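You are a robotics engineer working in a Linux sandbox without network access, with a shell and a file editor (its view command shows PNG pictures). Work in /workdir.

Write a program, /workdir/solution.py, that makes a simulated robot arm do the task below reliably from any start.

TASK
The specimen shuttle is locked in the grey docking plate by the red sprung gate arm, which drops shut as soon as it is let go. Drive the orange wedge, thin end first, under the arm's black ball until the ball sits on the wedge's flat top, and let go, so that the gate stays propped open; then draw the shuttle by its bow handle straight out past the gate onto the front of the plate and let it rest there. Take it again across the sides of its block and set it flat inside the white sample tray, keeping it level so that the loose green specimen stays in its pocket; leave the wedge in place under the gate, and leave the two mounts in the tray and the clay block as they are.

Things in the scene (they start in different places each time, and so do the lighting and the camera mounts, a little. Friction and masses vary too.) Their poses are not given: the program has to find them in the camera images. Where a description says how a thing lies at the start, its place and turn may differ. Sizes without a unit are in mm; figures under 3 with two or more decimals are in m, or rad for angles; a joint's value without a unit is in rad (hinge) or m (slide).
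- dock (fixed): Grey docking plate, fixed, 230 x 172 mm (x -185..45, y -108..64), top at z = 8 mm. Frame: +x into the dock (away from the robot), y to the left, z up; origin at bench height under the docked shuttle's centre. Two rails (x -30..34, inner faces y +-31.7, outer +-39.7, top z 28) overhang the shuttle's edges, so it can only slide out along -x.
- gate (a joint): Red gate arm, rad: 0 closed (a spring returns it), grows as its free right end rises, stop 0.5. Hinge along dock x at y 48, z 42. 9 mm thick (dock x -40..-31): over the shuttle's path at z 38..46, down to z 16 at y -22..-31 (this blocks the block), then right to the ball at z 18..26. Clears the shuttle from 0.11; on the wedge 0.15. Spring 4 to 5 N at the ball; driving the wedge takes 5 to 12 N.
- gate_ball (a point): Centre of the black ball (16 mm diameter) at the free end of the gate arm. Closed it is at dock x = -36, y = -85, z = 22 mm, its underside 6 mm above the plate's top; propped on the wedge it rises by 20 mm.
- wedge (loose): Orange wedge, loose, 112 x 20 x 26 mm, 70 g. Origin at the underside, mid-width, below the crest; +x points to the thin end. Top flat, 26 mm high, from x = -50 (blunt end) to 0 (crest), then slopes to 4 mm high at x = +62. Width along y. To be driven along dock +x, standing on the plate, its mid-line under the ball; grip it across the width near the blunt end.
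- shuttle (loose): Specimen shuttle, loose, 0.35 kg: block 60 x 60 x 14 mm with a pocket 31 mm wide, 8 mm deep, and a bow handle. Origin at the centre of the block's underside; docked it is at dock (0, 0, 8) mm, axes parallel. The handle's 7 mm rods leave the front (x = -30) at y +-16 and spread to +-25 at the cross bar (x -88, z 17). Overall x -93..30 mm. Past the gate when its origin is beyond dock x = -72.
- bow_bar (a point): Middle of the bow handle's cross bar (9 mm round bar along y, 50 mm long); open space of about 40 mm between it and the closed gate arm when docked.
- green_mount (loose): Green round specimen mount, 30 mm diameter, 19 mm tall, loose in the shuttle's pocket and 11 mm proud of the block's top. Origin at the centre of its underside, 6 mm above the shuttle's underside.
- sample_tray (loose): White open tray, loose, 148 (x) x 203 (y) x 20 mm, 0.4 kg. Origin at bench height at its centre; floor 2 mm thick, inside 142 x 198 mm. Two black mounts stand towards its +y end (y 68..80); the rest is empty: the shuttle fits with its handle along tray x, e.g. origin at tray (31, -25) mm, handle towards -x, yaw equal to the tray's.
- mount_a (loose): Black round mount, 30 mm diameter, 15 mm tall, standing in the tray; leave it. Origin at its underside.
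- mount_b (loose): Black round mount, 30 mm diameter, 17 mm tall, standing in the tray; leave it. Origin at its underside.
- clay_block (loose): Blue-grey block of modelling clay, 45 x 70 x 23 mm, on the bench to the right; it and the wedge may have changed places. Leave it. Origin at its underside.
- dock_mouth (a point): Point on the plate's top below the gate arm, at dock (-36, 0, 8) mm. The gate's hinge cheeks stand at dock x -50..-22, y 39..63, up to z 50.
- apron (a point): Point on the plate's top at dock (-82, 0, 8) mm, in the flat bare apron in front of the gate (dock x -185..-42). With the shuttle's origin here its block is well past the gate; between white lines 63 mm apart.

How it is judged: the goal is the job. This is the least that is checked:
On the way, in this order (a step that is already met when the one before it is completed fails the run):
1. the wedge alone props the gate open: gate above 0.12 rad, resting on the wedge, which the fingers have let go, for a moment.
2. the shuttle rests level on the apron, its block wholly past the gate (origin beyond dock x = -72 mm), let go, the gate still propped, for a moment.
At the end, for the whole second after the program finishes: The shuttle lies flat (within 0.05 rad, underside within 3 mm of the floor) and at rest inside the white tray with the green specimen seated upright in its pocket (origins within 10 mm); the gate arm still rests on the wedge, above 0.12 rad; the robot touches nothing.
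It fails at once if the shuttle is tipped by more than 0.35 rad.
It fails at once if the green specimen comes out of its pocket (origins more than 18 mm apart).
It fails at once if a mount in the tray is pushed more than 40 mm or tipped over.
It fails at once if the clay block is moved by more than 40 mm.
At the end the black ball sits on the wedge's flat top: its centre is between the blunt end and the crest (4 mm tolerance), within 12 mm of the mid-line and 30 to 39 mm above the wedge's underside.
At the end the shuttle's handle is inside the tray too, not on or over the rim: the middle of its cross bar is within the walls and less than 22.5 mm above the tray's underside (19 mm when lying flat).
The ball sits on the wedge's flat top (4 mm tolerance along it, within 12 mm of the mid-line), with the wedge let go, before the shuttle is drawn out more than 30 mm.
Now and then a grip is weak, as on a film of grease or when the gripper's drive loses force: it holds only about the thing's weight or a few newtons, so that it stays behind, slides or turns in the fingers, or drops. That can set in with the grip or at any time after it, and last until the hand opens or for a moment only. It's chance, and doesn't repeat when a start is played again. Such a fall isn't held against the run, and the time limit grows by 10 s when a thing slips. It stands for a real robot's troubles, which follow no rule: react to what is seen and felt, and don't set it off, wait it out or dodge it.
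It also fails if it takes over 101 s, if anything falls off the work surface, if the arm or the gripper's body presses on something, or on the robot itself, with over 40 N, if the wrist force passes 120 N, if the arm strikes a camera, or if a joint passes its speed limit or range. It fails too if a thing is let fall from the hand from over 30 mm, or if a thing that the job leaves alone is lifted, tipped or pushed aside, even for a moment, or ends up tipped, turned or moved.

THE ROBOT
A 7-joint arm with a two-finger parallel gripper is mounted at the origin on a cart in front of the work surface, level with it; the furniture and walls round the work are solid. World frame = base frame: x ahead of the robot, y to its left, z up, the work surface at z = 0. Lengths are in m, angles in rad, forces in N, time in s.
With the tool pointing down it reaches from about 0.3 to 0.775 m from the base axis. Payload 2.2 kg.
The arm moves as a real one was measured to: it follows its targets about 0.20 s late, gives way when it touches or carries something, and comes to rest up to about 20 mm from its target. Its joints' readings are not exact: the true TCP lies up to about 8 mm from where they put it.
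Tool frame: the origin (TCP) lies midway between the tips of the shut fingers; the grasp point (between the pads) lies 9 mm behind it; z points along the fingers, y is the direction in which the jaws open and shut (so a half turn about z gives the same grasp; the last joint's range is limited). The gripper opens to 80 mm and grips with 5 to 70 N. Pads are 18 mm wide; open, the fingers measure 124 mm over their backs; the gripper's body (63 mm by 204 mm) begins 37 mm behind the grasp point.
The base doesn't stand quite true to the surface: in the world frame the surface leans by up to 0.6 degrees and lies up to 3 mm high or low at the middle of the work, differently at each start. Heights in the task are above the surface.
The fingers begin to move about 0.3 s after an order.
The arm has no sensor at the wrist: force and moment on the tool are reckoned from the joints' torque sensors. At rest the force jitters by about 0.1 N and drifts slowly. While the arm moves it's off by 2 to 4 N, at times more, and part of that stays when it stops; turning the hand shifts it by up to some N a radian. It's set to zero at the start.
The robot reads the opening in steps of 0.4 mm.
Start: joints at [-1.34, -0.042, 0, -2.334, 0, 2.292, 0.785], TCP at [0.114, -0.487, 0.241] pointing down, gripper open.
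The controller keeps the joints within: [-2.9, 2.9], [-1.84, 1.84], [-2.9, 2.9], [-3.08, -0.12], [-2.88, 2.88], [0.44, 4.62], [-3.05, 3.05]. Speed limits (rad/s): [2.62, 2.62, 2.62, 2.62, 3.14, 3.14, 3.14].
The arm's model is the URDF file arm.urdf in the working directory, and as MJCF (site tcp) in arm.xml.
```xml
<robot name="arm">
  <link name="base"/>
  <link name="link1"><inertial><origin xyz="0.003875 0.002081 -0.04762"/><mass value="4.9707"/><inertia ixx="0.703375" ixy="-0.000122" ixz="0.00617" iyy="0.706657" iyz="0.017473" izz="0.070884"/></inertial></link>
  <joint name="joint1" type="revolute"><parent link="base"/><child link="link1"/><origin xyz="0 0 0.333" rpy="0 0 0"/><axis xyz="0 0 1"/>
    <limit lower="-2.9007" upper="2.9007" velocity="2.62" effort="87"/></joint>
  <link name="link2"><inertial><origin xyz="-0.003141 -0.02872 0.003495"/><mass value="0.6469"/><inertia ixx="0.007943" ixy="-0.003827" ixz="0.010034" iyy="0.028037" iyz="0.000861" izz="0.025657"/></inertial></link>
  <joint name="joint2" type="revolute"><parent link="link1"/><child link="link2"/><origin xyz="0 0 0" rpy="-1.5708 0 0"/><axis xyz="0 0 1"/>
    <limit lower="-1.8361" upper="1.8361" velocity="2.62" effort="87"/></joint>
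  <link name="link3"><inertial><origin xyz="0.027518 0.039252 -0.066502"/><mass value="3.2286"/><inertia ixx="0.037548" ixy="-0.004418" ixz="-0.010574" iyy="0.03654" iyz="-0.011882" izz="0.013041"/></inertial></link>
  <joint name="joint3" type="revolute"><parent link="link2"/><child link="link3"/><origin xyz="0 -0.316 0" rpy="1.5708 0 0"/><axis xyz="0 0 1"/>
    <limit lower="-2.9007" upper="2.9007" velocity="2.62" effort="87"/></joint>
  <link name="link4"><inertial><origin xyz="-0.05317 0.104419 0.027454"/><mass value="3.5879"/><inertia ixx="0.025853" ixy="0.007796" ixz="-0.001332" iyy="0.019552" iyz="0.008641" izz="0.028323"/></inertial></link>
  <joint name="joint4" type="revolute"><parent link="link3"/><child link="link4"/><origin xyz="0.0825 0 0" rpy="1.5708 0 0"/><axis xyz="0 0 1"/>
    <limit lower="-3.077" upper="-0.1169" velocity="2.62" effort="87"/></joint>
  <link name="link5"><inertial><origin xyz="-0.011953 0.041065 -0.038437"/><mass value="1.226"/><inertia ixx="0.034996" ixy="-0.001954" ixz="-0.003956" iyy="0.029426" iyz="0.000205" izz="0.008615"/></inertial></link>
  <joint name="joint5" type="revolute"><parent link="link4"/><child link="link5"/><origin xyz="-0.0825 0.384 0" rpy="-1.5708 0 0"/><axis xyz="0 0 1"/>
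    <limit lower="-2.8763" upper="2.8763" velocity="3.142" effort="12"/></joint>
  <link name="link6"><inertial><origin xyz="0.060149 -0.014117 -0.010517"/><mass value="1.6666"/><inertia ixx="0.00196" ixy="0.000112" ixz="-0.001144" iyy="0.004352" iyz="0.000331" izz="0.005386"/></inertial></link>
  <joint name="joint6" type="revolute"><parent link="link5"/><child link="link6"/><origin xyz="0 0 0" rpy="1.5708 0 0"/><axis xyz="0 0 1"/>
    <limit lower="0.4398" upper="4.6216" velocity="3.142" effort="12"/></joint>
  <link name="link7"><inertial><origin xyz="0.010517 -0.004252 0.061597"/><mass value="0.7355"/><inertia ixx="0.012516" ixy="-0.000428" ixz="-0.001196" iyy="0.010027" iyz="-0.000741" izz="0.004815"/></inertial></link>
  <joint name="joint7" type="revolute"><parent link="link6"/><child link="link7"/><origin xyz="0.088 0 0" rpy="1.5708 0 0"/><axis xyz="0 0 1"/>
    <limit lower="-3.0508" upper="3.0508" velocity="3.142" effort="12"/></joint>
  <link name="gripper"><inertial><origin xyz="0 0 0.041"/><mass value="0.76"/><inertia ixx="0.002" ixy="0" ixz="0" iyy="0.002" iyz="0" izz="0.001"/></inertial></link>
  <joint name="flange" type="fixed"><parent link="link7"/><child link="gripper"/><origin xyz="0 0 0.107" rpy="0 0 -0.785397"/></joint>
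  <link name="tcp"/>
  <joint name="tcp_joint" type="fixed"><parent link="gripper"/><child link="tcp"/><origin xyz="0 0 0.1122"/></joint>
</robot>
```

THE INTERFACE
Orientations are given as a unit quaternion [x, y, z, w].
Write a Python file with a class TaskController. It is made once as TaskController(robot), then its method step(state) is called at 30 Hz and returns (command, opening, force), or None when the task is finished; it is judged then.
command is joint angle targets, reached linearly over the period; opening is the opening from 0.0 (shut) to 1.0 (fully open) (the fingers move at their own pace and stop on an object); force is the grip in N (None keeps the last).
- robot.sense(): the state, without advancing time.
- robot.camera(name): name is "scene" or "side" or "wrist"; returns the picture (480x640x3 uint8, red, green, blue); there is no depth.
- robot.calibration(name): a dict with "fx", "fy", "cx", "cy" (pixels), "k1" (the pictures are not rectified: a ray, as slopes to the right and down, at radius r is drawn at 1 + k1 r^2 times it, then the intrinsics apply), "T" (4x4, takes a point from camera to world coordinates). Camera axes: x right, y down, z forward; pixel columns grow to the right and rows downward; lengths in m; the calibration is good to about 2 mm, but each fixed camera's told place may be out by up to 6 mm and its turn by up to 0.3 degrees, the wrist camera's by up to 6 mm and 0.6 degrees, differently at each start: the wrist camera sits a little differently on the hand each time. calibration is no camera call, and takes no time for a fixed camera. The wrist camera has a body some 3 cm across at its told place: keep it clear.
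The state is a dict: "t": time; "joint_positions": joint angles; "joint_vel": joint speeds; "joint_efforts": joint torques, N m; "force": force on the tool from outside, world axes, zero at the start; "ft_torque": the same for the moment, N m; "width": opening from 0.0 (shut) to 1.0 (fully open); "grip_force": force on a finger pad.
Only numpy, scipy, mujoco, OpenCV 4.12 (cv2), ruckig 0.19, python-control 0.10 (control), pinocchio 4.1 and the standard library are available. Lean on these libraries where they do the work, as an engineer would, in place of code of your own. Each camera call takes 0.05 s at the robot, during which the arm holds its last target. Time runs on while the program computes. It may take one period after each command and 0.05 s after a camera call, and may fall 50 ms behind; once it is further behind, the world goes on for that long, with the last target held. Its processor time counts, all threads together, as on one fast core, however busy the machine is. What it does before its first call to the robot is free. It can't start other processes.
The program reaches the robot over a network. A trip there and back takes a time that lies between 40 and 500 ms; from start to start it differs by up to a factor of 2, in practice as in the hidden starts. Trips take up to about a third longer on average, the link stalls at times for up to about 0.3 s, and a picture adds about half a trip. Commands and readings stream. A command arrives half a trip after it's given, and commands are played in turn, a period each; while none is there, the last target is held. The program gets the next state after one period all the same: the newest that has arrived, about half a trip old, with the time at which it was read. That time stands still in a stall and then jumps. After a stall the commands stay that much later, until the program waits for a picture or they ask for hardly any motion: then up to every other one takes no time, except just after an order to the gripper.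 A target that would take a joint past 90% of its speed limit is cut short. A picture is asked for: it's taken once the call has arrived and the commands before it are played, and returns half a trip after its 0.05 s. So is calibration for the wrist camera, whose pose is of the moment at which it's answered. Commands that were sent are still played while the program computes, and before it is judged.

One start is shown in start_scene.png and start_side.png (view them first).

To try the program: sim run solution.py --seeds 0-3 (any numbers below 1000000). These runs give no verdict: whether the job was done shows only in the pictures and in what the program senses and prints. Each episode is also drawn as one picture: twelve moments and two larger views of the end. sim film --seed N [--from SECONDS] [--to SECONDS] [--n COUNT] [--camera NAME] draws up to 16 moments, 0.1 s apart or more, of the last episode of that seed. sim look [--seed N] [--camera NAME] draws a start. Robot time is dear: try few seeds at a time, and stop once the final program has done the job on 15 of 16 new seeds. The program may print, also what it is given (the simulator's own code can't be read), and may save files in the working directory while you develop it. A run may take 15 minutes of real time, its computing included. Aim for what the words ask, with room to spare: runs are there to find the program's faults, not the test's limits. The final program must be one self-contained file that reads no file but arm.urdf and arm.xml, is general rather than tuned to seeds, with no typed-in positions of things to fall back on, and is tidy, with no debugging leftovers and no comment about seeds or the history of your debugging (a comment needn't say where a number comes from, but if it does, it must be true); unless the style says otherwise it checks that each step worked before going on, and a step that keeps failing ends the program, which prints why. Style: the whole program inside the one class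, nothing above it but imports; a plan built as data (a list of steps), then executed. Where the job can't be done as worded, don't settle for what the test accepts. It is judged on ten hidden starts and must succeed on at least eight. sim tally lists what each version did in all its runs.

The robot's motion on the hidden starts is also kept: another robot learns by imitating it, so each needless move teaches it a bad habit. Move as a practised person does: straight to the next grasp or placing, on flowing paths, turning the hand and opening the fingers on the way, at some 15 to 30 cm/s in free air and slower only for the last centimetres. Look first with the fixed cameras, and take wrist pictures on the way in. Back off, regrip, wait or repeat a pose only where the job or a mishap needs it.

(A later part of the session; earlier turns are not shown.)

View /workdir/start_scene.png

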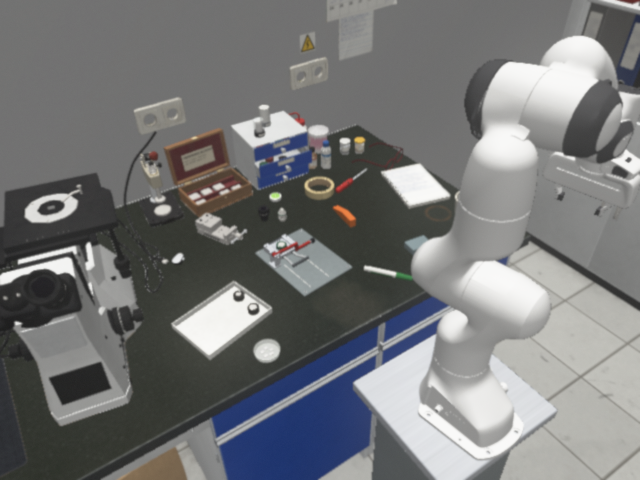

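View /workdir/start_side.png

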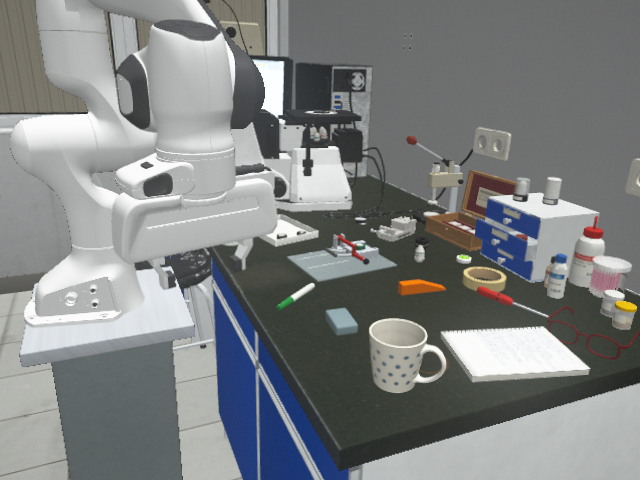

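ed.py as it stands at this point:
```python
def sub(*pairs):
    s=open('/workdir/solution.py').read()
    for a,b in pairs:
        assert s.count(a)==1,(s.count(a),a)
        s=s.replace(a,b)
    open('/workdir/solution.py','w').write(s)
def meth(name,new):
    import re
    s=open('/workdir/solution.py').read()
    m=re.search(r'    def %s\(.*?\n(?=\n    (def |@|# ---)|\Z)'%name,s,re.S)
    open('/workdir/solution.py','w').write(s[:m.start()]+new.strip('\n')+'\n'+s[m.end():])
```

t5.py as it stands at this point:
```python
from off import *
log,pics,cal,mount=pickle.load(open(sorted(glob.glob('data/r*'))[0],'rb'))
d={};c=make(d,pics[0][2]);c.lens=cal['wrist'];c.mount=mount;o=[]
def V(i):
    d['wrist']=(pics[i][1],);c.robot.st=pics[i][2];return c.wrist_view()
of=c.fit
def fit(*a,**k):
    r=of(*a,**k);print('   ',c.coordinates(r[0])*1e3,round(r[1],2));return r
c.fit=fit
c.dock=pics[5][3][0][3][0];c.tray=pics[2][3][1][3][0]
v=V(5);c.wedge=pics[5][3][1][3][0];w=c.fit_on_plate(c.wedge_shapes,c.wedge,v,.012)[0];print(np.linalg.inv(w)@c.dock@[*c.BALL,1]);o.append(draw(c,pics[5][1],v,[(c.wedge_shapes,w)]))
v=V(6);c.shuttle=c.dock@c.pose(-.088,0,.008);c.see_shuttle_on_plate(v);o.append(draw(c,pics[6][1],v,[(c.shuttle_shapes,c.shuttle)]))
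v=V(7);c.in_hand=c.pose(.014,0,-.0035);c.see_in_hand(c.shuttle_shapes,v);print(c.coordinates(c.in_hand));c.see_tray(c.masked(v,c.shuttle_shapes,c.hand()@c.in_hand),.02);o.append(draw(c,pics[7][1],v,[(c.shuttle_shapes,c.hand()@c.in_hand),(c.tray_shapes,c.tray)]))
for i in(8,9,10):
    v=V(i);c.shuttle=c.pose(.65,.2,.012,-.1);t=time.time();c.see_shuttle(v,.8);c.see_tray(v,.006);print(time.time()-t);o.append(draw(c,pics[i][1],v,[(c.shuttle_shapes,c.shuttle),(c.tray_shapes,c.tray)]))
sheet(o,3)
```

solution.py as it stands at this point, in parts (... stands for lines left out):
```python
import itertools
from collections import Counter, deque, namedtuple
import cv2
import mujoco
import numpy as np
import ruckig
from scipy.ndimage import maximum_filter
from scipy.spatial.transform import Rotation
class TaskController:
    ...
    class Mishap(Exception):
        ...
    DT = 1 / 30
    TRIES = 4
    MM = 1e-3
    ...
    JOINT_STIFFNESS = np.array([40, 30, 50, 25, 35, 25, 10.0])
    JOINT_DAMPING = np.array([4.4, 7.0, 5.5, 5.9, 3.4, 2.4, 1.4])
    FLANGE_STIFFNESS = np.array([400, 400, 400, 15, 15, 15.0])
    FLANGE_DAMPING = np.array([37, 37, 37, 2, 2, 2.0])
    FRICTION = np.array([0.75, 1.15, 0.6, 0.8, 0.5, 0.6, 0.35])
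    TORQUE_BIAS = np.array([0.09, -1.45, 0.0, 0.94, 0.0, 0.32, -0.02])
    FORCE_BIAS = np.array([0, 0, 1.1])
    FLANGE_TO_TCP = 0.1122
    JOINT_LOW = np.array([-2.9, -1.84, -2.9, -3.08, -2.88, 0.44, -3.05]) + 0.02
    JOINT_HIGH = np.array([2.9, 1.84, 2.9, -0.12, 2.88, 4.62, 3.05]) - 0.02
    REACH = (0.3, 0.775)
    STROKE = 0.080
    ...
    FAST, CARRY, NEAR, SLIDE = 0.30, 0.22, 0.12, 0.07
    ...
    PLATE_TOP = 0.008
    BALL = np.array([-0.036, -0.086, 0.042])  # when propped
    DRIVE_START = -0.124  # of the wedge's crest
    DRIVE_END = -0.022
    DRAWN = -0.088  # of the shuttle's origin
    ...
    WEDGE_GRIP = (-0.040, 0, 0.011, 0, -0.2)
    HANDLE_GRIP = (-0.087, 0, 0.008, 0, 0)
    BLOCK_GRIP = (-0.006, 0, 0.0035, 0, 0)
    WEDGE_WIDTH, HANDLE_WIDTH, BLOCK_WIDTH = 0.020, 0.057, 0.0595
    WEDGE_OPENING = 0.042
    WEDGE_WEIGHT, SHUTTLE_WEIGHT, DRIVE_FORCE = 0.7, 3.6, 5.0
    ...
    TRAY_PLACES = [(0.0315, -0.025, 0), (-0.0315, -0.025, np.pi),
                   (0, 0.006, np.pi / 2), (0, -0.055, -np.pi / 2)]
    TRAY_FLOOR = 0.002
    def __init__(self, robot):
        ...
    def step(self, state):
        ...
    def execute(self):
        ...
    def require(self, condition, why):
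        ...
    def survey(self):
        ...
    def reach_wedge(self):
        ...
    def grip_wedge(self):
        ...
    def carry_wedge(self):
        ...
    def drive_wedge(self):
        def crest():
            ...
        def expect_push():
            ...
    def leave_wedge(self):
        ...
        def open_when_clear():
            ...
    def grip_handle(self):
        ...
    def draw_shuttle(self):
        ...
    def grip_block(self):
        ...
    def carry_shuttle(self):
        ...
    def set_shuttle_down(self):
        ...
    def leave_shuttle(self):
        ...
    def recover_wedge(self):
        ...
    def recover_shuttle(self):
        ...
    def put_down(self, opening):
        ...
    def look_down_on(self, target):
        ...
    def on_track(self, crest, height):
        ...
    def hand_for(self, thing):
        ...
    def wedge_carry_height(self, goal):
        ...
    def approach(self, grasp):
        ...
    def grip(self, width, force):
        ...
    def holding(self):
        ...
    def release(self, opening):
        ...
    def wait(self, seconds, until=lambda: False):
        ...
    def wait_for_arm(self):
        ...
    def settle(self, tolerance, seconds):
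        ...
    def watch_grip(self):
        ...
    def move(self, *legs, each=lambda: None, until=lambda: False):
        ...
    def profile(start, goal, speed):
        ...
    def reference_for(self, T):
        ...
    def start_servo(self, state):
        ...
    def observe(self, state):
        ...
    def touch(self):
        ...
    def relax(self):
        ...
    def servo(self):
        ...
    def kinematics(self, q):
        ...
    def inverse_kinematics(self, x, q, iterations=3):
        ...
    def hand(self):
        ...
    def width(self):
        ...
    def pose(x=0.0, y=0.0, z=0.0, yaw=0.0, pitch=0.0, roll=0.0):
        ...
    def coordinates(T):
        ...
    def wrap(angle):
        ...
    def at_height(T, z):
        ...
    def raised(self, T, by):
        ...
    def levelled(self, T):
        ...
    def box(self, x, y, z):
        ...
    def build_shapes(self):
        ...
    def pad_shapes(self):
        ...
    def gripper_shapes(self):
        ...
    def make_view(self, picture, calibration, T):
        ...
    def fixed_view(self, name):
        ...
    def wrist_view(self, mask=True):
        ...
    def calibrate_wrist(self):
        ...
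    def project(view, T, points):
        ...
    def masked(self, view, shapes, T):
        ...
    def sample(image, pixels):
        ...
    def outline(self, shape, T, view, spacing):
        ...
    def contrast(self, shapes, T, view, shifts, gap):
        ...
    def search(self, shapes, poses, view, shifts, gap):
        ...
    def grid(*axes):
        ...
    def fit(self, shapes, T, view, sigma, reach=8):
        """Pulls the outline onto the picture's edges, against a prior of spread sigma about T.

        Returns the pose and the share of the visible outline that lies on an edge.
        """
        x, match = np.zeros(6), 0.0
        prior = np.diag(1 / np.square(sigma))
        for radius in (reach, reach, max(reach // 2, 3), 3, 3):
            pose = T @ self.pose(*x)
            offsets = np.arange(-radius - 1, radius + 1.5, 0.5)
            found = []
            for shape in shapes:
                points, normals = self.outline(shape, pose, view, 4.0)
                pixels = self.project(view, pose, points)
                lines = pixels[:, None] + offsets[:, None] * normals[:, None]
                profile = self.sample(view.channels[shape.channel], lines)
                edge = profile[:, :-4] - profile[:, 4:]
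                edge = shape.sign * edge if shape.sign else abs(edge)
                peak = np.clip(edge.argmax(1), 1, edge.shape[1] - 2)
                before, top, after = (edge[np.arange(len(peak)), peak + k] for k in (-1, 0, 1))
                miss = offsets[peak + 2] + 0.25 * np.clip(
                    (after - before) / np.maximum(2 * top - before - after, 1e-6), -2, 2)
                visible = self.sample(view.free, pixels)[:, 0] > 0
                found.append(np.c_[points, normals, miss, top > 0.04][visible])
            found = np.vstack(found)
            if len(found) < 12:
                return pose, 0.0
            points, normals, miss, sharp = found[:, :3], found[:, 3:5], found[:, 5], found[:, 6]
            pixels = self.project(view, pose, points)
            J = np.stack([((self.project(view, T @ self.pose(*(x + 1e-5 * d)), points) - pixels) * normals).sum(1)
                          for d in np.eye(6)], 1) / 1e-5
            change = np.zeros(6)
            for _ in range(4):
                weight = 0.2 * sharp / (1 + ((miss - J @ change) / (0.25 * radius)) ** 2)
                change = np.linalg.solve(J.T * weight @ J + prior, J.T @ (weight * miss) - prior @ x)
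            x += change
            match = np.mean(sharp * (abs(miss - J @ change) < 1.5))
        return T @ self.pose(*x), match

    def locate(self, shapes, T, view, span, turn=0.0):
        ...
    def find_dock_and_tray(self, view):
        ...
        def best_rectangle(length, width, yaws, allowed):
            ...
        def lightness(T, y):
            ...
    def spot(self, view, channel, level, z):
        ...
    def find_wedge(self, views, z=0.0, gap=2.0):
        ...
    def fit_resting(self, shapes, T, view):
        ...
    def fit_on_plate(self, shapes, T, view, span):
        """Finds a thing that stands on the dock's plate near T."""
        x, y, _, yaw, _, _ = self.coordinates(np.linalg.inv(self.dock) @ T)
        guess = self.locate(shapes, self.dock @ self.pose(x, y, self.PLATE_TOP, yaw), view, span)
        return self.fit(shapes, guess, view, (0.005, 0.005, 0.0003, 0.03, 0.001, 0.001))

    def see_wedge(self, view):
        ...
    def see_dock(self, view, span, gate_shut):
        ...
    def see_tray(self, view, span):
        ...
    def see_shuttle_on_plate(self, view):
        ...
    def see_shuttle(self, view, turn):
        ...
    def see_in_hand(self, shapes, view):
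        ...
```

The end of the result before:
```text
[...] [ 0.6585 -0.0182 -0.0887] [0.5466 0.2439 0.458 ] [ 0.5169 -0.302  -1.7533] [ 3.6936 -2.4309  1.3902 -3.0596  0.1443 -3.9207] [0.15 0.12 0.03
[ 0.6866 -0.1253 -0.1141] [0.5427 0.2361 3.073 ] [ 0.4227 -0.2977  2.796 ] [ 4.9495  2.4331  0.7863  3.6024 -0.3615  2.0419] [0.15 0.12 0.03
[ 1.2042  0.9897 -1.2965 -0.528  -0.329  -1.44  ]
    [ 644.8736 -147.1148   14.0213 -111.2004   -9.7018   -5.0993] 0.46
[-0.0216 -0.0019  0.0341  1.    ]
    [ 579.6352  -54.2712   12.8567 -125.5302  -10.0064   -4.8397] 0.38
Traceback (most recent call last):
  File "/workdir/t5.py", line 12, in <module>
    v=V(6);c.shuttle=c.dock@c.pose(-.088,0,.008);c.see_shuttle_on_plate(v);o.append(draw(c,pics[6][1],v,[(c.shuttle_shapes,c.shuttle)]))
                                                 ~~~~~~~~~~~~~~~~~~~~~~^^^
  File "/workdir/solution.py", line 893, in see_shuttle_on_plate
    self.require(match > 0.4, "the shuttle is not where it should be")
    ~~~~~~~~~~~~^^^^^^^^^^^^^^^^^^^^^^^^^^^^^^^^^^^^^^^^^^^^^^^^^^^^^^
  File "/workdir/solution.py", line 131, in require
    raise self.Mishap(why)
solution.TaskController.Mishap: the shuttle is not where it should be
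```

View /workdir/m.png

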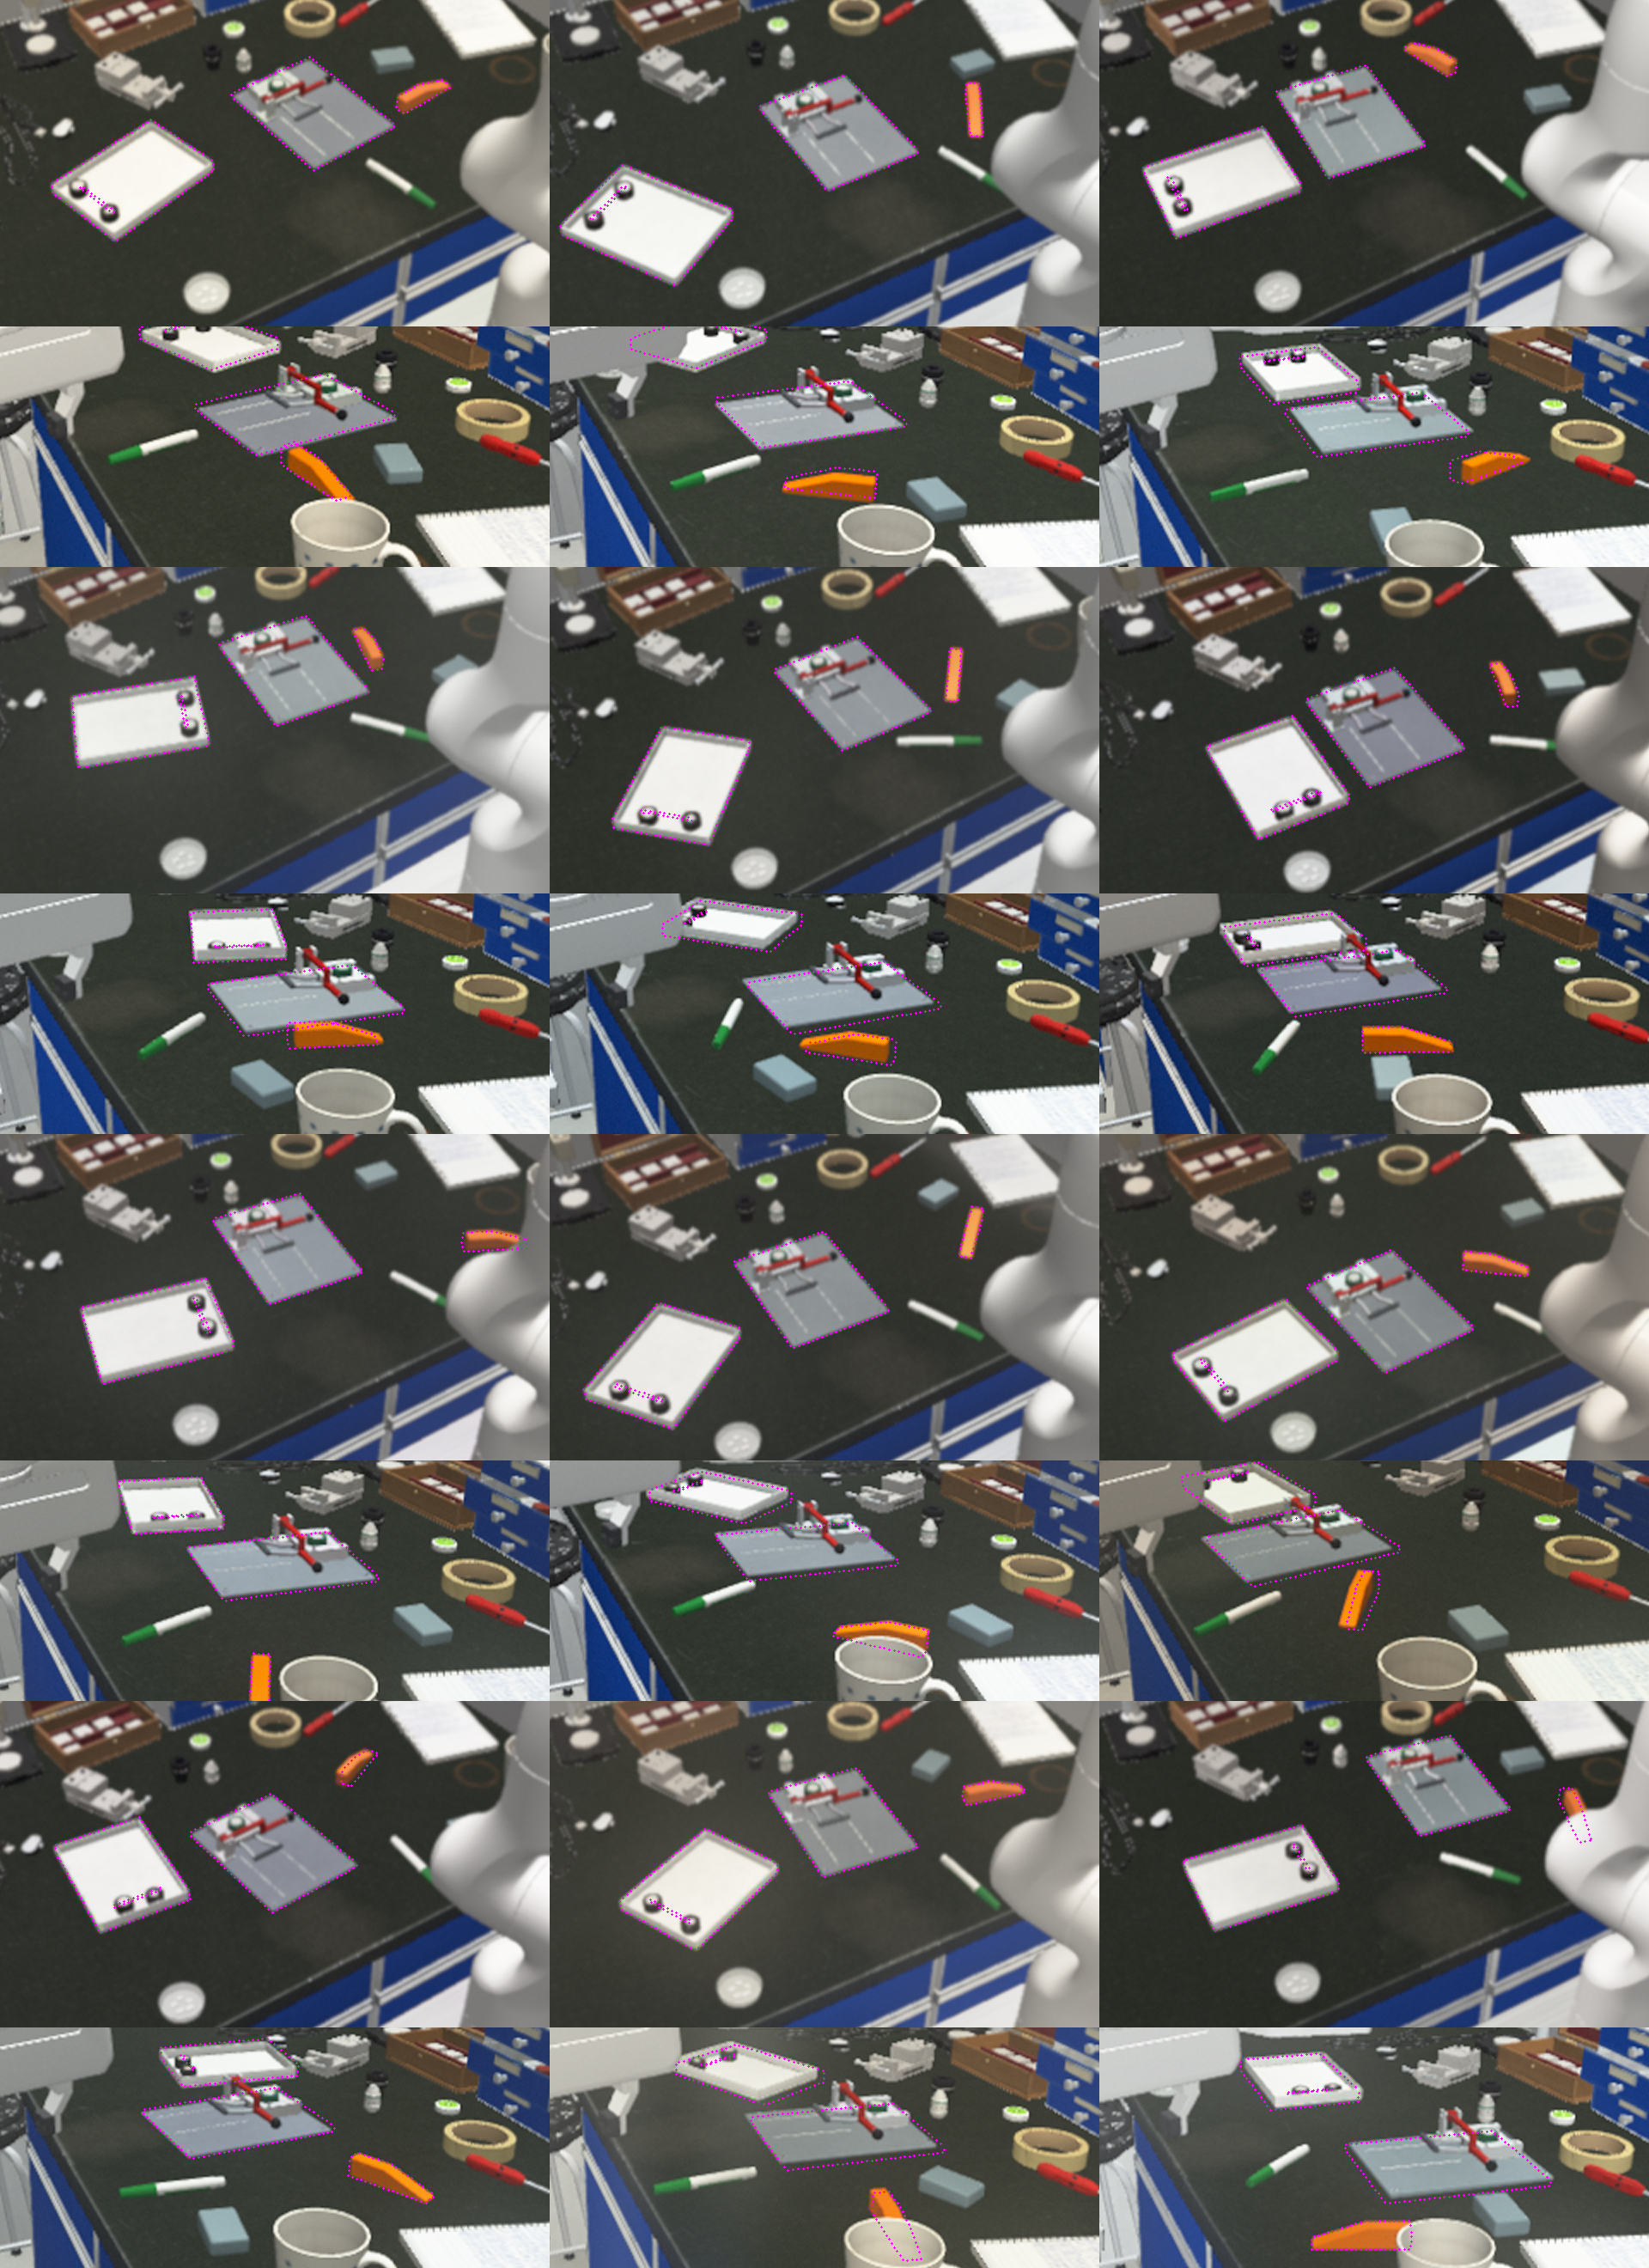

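```bash
cd /workdir; python - <<'E'
from ed import *
sub(("""        for radius in (reach, reach, max(reach // 2, 3), 3, 3):
""","""        tolerance = max(1.5, 0.0008 * view.focal[0] / np.linalg.norm(view.T[:3, 3] - T[:3, 3]))
        close = int(tolerance) + 2
        for radius in (reach, reach, max(reach // 2, close), close, close):
"""),("abs(miss - J @ change) < 1.5","abs(miss - J @ change) < tolerance"),
("(0.005, 0.005, 0.0003, 0.03, 0.001, 0.001)","(0.005, 0.005, 0.0005, 0.03, 0.003, 0.003)"))
E
grep -c "" solution.py; grep -o "def [a-z_]*" solution.py | sort | uniq -d; python t5.py
```

View /workdir/m.png

```text
920
    [ 644.7595 -147.245    13.8152 -112.7518   -9.7948   -5.4531] 0.52
[-0.0215 -0.0018  0.0343  1.    ]
    [ 579.699   -54.1694   12.2544 -131.4799  -14.6282   -4.0348] 0.58
    [ 660.7604  209.4452   35.994  -367.3271   46.4315   -3.3412] 0.68
    [ 664.3022  207.8631   36.9939 -367.2344 -103.8427   -3.1081] 0.61
[ 0.0162 -0.0001 -0.0063 -0.0065  0.0462  0.0003]
    [ 620.7483  203.0216    6.1658 2788.3557    3.2502   -0.0162] 1.0
    [ 668.2817  209.3286   11.7611 -375.7405   -3.4136    0.6326] 0.55
    [ 668.572   209.2864   11.8731 -367.3824   -5.9249    0.8481] 0.54
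    [ 668.4985  209.228    12.9977 -368.8225  -25.778     3.1259] 0.58
    [ 668.523   209.1972   13.0353 -368.3795  -25.4882   -0.1887] 0.58
    [ 624.2111  203.5704    7.6873 2781.0773   15.8116   -4.564 ] 1.0
0.06662416458129883
    [ 668.5849  208.8318   11.3361 -371.3029   -3.402     0.2992] 0.57
    [ 668.7385  208.8119   11.4167 -367.6387   -5.8948    0.2034] 0.55
    [ 668.6607  208.8265   12.1849 -371.9216  -24.7173    7.1931] 0.6
    [ 668.7129  208.7162   12.44   -368.7504  -23.638    -3.1364] 0.59
    [ 624.4069  203.1214    7.1194 2780.4456   15.3612   -4.2677] 1.0
0.06866908073425293
    [ 668.4149  209.0627   11.233  -372.2561   -2.8822    0.0241] 0.57
    [ 668.5511  209.0352   11.4099 -367.4081   -4.9988   -0.142 ] 0.56
    [ 668.5137  208.9883   12.3477 -369.5189  -24.0911    2.1988] 0.6
    [ 668.5038  208.9392   12.3208 -369.0244  -21.5689   -2.8779] 0.61
    [ 624.1224  203.3459    7.0919 2780.9046   14.8258   -4.3047] 1.0
0.06327080726623535
```

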